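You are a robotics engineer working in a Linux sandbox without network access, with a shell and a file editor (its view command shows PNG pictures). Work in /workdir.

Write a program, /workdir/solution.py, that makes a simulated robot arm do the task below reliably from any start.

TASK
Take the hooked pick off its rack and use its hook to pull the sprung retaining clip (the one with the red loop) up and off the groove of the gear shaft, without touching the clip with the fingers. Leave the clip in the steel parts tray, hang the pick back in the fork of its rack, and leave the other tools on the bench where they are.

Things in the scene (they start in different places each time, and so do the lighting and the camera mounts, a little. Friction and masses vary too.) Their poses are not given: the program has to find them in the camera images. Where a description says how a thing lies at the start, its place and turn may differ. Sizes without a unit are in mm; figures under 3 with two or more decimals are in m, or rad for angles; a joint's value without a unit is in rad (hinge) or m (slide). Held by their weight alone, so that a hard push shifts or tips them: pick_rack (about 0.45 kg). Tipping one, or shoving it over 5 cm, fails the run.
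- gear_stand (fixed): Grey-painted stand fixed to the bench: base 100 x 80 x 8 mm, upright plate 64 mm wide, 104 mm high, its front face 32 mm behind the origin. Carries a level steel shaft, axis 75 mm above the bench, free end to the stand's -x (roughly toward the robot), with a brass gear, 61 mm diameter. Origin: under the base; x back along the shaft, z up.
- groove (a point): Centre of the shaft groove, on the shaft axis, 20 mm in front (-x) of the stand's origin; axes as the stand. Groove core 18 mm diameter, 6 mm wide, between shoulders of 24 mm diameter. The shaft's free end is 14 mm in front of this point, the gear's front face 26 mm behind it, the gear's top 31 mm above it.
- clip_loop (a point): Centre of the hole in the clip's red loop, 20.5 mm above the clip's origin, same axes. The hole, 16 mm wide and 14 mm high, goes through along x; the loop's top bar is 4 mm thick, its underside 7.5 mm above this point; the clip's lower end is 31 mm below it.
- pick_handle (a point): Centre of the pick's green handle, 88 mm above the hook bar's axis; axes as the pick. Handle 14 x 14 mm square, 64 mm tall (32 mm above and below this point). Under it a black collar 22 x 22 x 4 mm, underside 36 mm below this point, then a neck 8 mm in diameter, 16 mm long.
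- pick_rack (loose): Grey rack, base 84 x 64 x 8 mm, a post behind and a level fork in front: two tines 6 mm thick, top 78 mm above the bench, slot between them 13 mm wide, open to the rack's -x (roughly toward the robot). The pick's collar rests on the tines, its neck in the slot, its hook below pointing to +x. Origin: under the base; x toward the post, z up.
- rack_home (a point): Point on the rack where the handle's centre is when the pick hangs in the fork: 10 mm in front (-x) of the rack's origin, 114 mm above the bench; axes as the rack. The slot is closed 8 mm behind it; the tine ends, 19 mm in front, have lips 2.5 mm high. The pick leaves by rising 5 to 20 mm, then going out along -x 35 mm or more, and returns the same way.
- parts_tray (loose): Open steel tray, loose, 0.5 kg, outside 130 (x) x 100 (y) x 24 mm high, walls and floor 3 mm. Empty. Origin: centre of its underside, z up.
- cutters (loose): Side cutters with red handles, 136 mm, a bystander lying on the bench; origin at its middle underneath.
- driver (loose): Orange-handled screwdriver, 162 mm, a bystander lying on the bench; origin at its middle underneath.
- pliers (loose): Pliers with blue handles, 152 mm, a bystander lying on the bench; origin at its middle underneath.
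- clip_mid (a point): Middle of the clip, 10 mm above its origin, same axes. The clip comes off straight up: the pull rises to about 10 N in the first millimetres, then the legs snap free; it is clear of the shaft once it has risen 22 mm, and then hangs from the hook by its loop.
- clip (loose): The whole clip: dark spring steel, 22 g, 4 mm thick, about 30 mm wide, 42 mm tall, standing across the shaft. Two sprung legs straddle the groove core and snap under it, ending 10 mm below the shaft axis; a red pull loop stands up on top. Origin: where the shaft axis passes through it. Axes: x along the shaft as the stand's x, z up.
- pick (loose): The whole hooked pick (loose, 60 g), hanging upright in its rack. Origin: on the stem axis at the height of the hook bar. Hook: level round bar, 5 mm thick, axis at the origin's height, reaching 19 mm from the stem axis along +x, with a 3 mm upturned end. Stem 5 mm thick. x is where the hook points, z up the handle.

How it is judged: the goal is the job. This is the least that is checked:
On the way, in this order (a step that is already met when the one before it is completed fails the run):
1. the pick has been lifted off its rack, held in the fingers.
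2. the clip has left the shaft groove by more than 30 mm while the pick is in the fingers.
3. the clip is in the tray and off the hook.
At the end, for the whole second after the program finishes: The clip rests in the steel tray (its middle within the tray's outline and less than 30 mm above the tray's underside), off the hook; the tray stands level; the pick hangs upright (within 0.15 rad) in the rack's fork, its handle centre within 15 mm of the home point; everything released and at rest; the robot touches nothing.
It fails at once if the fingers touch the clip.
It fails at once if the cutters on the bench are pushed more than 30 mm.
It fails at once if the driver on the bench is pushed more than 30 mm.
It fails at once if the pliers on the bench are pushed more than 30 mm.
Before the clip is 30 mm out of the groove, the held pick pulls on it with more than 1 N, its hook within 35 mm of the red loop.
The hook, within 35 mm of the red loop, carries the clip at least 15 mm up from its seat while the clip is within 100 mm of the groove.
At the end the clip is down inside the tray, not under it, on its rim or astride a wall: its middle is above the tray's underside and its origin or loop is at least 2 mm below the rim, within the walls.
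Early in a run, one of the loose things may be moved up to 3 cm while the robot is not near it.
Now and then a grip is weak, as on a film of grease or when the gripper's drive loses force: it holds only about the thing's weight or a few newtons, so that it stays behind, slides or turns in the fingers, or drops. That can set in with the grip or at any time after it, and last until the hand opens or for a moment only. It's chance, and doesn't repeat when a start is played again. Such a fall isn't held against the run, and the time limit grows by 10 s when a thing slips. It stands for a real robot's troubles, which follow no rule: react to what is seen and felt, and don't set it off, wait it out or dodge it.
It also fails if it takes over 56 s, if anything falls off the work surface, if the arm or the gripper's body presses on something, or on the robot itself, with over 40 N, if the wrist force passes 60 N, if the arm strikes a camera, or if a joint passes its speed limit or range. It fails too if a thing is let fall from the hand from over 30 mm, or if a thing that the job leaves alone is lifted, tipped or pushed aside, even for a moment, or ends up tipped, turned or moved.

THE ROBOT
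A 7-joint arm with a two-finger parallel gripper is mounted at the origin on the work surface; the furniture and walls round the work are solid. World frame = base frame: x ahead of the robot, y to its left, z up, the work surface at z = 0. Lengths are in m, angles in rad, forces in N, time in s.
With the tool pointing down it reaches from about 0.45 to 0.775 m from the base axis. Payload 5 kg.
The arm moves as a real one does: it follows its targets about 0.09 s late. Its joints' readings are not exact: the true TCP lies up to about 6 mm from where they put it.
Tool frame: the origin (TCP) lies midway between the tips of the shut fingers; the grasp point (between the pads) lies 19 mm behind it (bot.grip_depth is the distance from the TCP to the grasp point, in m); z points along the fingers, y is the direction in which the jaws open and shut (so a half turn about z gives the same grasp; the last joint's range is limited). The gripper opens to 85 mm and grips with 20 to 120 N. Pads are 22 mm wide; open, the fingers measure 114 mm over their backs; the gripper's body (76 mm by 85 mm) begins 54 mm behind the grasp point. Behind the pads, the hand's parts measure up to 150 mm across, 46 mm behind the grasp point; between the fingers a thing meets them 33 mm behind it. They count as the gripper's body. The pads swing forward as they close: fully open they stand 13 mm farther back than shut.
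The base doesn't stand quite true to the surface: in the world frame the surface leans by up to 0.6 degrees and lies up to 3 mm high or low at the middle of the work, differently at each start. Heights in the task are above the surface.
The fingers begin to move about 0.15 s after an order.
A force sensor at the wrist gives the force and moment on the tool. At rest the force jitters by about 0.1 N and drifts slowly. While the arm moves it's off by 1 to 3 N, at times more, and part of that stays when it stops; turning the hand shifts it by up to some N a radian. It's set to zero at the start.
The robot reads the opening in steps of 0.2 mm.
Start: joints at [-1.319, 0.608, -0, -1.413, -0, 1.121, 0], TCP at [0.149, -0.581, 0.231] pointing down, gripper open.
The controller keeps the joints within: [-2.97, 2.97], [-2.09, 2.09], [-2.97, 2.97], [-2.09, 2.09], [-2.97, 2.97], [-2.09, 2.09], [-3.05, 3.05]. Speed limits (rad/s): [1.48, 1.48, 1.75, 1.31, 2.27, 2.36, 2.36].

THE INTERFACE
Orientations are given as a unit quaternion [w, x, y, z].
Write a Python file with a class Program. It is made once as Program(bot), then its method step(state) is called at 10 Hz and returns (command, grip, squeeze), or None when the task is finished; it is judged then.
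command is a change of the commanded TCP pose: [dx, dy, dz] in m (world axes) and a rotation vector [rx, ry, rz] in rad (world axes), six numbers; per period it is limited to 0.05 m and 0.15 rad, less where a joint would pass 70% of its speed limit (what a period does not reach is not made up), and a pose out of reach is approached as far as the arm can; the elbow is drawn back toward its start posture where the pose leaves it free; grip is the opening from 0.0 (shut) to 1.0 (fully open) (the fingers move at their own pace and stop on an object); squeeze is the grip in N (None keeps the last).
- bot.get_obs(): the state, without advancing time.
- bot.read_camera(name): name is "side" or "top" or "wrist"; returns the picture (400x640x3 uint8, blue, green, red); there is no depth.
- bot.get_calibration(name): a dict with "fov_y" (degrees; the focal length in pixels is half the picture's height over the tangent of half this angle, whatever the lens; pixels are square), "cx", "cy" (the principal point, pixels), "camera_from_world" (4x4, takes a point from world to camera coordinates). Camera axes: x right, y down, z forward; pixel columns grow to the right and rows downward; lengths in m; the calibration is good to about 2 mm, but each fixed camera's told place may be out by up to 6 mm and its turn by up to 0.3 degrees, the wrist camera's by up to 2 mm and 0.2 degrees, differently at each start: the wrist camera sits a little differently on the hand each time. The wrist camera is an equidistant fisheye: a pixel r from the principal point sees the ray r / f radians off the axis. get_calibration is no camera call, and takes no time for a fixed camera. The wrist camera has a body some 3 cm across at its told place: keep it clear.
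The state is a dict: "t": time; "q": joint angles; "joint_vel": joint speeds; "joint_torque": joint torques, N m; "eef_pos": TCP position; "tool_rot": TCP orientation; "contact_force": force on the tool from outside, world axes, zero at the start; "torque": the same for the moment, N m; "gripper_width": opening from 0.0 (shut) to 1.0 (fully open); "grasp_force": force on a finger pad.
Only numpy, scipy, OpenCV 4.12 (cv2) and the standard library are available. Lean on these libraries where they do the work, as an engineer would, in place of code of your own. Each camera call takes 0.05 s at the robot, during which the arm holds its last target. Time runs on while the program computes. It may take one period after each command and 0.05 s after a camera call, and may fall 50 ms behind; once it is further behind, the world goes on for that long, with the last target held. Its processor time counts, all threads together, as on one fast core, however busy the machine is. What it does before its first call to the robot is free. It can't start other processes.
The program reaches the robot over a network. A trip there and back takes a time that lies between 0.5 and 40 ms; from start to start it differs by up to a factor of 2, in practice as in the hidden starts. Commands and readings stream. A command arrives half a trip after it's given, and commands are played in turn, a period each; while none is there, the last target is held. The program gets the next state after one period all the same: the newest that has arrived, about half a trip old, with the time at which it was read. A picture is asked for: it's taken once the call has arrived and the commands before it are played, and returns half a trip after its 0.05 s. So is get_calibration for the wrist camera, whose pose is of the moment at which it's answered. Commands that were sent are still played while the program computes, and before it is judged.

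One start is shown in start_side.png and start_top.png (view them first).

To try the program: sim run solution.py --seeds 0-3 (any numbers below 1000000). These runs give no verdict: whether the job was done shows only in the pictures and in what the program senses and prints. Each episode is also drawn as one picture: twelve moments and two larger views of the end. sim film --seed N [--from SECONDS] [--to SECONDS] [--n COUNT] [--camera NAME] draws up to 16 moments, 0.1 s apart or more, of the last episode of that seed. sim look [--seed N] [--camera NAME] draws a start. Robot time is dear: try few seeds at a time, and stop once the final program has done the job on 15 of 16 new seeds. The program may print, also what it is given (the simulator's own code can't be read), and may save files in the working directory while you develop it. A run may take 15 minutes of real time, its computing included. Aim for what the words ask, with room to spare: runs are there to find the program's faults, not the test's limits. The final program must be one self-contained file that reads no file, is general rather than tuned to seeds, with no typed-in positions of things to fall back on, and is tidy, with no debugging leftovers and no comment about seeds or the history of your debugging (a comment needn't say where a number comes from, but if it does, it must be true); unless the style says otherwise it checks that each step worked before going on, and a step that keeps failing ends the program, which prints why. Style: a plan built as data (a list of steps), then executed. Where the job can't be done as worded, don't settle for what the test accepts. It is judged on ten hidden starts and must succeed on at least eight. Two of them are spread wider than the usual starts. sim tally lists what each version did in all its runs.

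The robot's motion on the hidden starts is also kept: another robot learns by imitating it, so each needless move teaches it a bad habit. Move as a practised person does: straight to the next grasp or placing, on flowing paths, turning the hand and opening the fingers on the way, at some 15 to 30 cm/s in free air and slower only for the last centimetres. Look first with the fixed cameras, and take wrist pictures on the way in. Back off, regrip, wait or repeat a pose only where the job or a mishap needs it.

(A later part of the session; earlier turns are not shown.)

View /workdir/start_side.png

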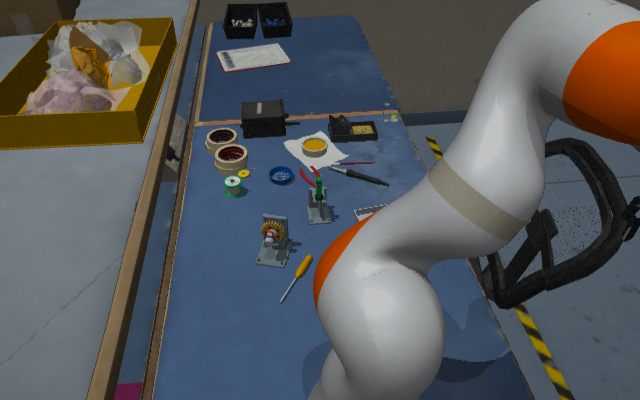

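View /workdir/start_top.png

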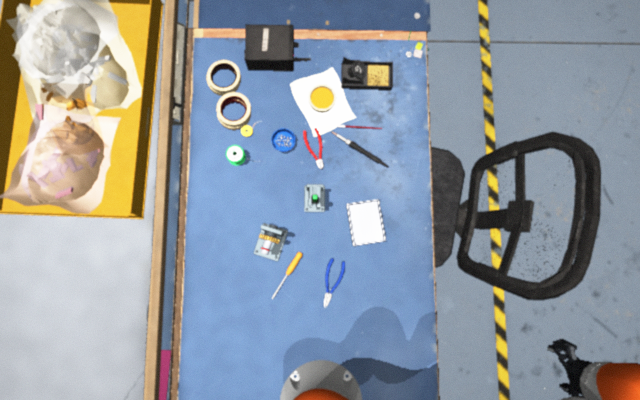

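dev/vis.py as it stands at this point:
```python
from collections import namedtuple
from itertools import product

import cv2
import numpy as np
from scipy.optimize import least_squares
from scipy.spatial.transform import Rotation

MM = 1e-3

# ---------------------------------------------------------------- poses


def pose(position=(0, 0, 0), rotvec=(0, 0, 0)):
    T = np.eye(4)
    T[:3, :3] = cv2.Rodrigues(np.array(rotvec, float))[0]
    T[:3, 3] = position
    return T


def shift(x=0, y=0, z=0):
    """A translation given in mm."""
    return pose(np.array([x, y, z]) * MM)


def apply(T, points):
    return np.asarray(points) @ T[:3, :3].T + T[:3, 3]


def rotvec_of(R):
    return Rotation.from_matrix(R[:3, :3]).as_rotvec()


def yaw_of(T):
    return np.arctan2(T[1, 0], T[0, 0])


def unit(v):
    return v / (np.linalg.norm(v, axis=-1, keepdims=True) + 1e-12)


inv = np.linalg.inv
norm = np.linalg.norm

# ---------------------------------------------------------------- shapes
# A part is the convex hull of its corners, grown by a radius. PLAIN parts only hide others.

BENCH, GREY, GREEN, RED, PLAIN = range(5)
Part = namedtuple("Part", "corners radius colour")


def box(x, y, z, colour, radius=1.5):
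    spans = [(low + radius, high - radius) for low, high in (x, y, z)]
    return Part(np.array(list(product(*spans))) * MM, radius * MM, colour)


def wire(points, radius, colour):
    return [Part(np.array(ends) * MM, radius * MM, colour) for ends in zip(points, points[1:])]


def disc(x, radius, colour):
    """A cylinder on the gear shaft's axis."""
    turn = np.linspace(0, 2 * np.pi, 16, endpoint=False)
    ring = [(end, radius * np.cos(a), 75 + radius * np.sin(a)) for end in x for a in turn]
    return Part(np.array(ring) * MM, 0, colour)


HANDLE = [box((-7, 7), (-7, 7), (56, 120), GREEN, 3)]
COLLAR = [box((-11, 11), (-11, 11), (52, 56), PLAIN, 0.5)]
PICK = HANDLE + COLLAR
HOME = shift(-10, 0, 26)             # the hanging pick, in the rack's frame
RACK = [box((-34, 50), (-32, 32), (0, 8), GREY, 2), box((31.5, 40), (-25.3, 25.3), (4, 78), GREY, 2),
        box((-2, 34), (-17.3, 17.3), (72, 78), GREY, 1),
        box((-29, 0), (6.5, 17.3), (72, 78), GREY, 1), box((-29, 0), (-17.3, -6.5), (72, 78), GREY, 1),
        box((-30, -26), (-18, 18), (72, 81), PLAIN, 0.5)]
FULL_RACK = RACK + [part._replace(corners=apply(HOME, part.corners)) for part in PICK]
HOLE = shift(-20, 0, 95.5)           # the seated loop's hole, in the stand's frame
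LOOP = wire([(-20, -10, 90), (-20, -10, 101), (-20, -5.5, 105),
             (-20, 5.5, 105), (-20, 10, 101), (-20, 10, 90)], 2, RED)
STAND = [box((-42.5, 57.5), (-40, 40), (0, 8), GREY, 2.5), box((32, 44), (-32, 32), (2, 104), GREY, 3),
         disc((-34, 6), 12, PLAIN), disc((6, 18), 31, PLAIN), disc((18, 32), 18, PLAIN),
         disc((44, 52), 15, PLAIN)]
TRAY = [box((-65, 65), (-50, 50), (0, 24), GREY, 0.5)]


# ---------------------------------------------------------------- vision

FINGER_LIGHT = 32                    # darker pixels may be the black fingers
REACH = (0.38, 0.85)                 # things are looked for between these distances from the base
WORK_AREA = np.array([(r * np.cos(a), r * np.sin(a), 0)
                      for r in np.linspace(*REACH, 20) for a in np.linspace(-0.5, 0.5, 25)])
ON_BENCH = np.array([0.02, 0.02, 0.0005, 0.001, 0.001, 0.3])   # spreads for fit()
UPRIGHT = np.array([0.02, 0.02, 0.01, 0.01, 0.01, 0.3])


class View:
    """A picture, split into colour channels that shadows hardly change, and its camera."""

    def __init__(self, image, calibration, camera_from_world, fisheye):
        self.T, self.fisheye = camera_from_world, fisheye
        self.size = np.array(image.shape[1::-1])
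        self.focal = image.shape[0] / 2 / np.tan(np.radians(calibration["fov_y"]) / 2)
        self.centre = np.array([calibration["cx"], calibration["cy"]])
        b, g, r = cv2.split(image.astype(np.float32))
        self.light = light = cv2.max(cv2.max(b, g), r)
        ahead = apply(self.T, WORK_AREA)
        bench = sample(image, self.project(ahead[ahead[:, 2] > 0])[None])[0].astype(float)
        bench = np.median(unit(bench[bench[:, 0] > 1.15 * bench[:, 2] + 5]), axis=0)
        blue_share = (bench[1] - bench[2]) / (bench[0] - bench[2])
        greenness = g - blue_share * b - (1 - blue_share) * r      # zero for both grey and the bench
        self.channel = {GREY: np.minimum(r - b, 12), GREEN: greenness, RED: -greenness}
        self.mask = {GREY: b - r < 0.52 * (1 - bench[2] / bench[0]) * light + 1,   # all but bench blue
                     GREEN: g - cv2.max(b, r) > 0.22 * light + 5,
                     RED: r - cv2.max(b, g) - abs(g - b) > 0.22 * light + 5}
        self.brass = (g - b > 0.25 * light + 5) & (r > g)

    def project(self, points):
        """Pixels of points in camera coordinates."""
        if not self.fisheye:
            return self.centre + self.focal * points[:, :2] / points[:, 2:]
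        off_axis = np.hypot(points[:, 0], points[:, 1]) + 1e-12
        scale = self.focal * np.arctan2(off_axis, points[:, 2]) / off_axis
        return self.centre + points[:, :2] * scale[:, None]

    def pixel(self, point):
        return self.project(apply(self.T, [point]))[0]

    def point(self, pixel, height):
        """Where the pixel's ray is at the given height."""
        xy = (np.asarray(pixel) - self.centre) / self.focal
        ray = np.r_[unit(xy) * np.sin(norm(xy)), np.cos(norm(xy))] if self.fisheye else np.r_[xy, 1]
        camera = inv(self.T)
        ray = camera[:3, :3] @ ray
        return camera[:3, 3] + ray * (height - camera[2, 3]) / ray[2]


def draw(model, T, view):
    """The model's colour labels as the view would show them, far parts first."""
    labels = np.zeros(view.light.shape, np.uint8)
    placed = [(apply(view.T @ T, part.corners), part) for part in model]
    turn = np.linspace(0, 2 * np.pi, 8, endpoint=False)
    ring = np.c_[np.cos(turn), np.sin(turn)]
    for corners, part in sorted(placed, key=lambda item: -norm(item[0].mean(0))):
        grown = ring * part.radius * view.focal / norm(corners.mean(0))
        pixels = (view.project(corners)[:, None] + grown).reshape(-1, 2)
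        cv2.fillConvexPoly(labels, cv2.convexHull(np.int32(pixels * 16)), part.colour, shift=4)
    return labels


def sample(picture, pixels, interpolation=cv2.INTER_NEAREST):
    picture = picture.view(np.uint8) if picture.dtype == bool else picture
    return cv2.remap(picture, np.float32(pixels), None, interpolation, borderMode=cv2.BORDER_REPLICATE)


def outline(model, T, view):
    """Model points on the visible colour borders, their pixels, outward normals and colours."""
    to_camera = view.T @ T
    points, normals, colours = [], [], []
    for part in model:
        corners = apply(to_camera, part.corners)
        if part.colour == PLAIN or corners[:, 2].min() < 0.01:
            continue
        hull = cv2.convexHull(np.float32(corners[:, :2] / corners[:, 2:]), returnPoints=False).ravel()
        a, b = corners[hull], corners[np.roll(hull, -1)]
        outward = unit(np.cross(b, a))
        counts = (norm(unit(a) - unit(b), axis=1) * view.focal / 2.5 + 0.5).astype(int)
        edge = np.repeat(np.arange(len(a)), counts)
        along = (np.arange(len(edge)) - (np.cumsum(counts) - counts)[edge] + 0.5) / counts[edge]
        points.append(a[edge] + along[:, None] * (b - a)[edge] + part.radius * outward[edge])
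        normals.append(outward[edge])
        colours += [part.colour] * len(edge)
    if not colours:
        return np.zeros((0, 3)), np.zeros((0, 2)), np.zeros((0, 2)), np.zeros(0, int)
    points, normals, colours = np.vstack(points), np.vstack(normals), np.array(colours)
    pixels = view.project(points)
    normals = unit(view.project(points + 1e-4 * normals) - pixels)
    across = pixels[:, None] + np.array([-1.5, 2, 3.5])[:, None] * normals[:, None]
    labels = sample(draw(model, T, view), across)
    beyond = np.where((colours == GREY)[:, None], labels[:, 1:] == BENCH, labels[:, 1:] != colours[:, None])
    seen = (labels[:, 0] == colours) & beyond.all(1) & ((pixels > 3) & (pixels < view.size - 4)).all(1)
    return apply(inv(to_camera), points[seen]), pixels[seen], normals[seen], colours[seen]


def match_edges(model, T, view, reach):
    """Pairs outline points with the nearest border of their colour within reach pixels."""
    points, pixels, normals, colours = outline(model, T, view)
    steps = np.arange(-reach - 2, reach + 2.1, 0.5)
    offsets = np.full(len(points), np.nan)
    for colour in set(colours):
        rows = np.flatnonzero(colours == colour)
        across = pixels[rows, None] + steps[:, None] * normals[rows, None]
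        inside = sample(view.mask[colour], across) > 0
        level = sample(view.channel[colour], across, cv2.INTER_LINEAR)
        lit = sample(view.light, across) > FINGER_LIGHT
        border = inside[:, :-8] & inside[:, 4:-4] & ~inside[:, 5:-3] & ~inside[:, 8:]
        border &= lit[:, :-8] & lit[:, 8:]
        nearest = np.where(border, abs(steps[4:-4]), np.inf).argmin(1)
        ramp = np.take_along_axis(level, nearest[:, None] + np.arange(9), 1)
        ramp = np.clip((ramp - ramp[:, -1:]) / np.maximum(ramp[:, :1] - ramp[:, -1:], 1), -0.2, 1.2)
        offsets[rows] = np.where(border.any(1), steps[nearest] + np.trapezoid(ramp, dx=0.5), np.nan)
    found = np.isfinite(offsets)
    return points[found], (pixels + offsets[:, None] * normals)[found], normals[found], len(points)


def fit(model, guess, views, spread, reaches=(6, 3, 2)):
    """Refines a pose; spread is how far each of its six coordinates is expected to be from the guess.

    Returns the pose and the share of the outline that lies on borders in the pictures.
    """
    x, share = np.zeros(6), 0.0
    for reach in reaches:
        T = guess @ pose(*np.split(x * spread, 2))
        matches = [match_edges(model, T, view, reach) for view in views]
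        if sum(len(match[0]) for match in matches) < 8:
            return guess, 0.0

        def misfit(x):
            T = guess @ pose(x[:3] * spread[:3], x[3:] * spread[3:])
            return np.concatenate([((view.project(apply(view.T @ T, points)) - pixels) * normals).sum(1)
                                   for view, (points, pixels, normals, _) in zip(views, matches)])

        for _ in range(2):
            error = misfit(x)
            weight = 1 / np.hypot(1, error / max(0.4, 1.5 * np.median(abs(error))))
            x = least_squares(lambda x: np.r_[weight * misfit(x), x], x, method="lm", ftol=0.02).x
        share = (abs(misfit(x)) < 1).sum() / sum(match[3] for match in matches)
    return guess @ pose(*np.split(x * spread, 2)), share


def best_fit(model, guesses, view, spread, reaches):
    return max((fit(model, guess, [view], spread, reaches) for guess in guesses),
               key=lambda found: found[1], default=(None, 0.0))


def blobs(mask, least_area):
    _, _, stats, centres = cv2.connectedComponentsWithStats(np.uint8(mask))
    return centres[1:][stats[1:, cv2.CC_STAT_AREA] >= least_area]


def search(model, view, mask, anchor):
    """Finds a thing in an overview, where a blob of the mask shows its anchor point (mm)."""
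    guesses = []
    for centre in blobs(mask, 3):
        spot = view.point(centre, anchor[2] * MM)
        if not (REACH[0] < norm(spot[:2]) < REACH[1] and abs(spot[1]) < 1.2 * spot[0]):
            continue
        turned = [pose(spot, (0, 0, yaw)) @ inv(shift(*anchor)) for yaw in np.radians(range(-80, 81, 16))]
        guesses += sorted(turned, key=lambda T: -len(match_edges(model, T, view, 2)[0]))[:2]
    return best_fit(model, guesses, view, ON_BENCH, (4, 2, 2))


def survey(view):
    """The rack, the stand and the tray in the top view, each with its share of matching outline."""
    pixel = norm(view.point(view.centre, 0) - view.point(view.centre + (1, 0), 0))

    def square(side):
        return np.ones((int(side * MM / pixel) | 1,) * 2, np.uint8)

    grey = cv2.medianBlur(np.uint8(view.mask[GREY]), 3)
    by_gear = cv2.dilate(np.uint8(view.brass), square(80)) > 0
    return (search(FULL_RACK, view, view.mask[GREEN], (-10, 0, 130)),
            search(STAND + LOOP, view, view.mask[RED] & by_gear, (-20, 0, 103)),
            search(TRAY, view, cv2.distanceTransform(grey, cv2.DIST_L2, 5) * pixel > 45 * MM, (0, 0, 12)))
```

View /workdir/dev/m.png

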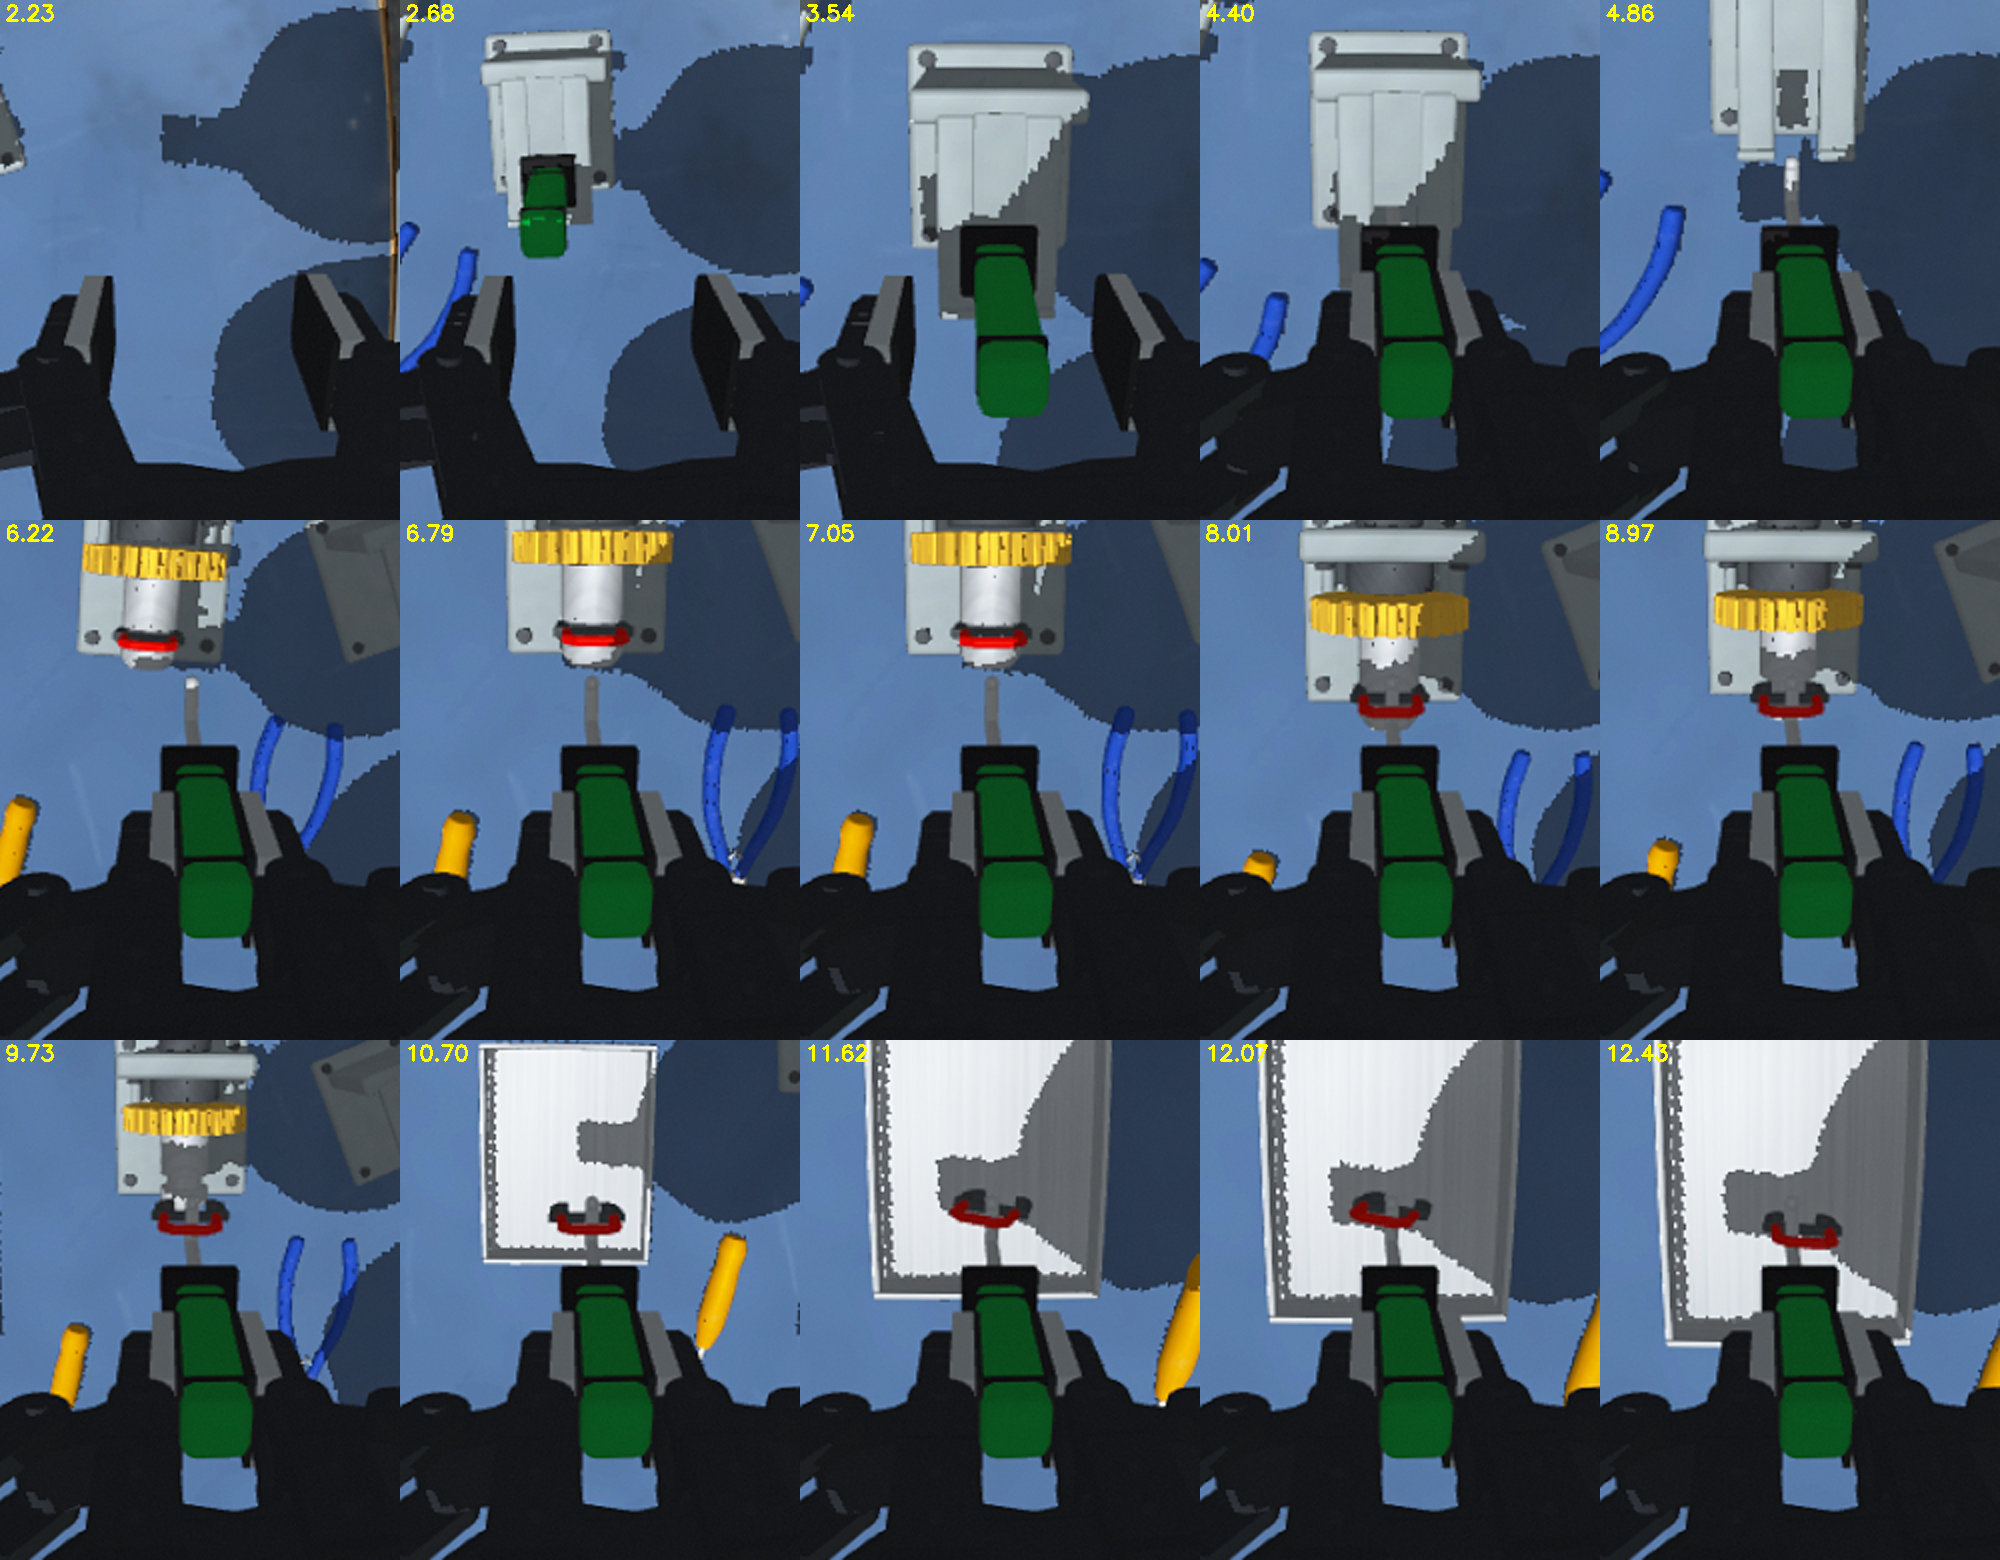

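```bash
cd /workdir; python3 - <<'E'
v=open('dev/vis.py').read()
v=v.replace("BENCH, GREY, GREEN, RED, PLAIN = range(5)","BENCH, GREY, GREEN, RED, BLACK, PLAIN = range(6)")
v=v.replace("PICK = HANDLE + COLLAR\n","""PICK = HANDLE + COLLAR + wire([(0, 0, 50), (0, 0, 0), (19, 0, 0), (19, 0, 3)], 2.5, GREY)
""").replace("(52, 56), PLAIN","(52, 56), BLACK").replace("for part in PICK]","for part in HANDLE + COLLAR]")
v=v.replace("RED: -greenness}","RED: -greenness, BLACK: -light}").replace("""0.22 * light + 5}""","""0.22 * light + 5,
                     BLACK: light < FINGER_LIGHT + 12}""")
v=v.replace("""        border &= lit[:, :-8] & lit[:, 8:]
""","""        if colour in (GREY, RED):
            border &= lit[:, :-8] & lit[:, 8:]
""")
open('dev/vis.py','w').write(v)
E
cat > dev/lib.py <<'E'
import sys,pickle,time
for f in ('vis','mot'): exec(open(f'dev/{f}.py').read())
np.set_printoptions(precision=1,suppress=True,linewidth=200)
def views(seed):
    d=pickle.load(open(f'dev/log/s{seed}.pkl','rb')); out=[]
    for n,im,a,b in d['pics']:
        if n!='wrist': continue
        s,e=Arm.pose_in(a),Arm.pose_in(b); p=np.clip(1-.05/max(b['t']-a['t'],.05),0,1); c=inv(s)@e; tool=s@pose(p*c[:3,3],p*rotvec_of(c))
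        v=View(im,d['cal']['wrist'],d['mount']@inv(tool),True); v.im=im; v.t=a['t']; v.tool=tool; v.w=a['gripper_width']*85
        v.vars=[l[3] for l in d['L'] if l[0]['t']<a['t']-.01][-1]; out.append(v)
    return out
def overlay(m,F,v,z=2.5,at=(0,0,.06)):
    c=v.pixel(apply(F,at)); A=np.array([[z,0,200-z*c[0]],[0,z,200-z*c[1]]]); im=cv2.warpAffine(v.im,A,(400,400),flags=cv2.INTER_CUBIC)
    for p in outline(m,F,v)[1]: cv2.circle(im,np.int32(np.round(A@np.r_[p,1])),1,(255,0,255),-1)
    for p in match_edges(m,F,v,2)[1]: cv2.circle(im,np.int32(np.round(A@np.r_[p,1])),1,(0,255,255),-1)
    return im
def sheet(I):
    I=I+[I[0]*0]*(-len(I)%5); cv2.imwrite('dev/m.png',np.vstack([np.hstack(I[i:i+5]) for i in range(0,len(I),5)]))
E
cat > dev/t2.py <<'E'
exec(open('dev/lib.py').read())
I=[]
C=shift(z=92); M=[p._replace(corners=apply(inv(C),p.corners)) for p in PICK]
for v in views(0)[3:]:
    H=v.vars['held']
    o=[]
    for S in ([.002,.002,.0002,.01,.02,.02],[.0005,.0005,.01,.005,.2,.005],[.003,.002,.01,.01,.2,.02]):
        T,s=fit(M,v.tool@H@C,[v],np.array(S)); E=inv(v.tool@H)@T@inv(C)
        o+=[E[:3,3]*1e3,np.degrees(rotvec_of(E)),round(s,2),'|']
    print(round(v.t,1),*o); I.append(overlay(M,T,v,at=(0,0,-.02)))
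sheet(I[:10])
E
python3 dev/t2.py
```

View /workdir/dev/m.png

```text
4.4 [ 1.  0. -0.] [ 0.3 -0.5  0.2] 0.55 | [ 1.1 -0.  -0.5] [ 0.2 -0.7  0. ] 0.55 | [ 1.2 -0.  -1.7] [ 0.3 -1.2  0.2] 0.57 |
4.9 [ 1.  -0.1 -0. ] [ 0.2 -0.5  0.2] 0.75 | [ 1.  -0.1 -0.5] [ 0.2 -0.7  0. ] 0.75 | [ 1.1 -0.1 -1.7] [ 0.3 -1.2  0.2] 0.75 |
6.2 [ 0.9 -0.1 -0. ] [ 0.2 -0.4  0.3] 0.76 | [ 0.9 -0.1 -0.6] [ 0.2 -0.6  0. ] 0.76 | [ 1.  -0.2 -1.9] [ 0.3 -1.2  0.2] 0.75 |
6.8 [ 0.9 -0.2 -0. ] [ 0.1 -0.4  0.4] 0.77 | [ 0.9 -0.2 -0.6] [ 0.2 -0.6  0. ] 0.77 | [ 1.  -0.2 -1.9] [ 0.3 -1.2  0.2] 0.76 |
7.0 [ 0.9 -0.2 -0. ] [ 0.1 -0.4  0.4] 0.77 | [ 0.9 -0.2 -0.6] [ 0.2 -0.7  0. ] 0.76 | [ 1.  -0.2 -1.9] [ 0.3 -1.2  0.2] 0.76 |
8.0 [ 0.9 -0.2 -0. ] [ 0.2 -0.4  0.5] 0.61 | [ 0.9 -0.2 -0.6] [ 0.2 -0.7  0.1] 0.62 | [ 1.  -0.1 -1.9] [ 0.3 -1.2  0.3] 0.6 |
9.0 [ 0.9 -0.2 -0. ] [ 0.2 -0.4  0.5] 0.64 | [ 0.9 -0.2 -0.6] [ 0.2 -0.6  0.1] 0.64 | [ 1.  -0.1 -1.9] [ 0.3 -1.2  0.4] 0.64 |
9.7 [ 0.9 -0.2 -0. ] [ 0.2 -0.4  0.5] 0.66 | [ 0.9 -0.1 -0.6] [ 0.2 -0.6  0.1] 0.68 | [ 1.  -0.2 -2. ] [ 0.3 -1.2  0.3] 0.68 |
10.7 [ 0.9 -0.1 -0. ] [ 0.2 -0.4  0.4] 0.57 | [ 0.9 -0.1 -0.6] [ 0.2 -0.6  0. ] 0.56 | [ 1. -0. -2.] [ 0.4 -1.2  0.3] 0.57 |
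11.6 [ 0.8 -0.3 -0. ] [ 0.1 -0.4  0.6] 0.58 | [ 0.9 -0.2 -0.7] [ 0.2 -0.6  0. ] 0.58 | [ 0.9 -0.2 -2.2] [ 0.3 -1.2  0.3] 0.57 |
12.1 [ 0.8 -0.3 -0. ] [ 0.1 -0.4  0.6] 0.58 | [ 0.9 -0.2 -0.7] [ 0.2 -0.6  0. ] 0.58 | [ 1.  -0.2 -2.4] [ 0.3 -1.4  0.4] 0.57 |
12.4 [ 0.8 -0.3 -0. ] [ 0.1 -0.4  0.7] 0.58 | [ 0.9 -0.2 -0.8] [ 0.2 -0.7  0. ] 0.58 | [ 1.  -0.1 -2.7] [ 0.4 -1.5  0.3] 0.58 |
```

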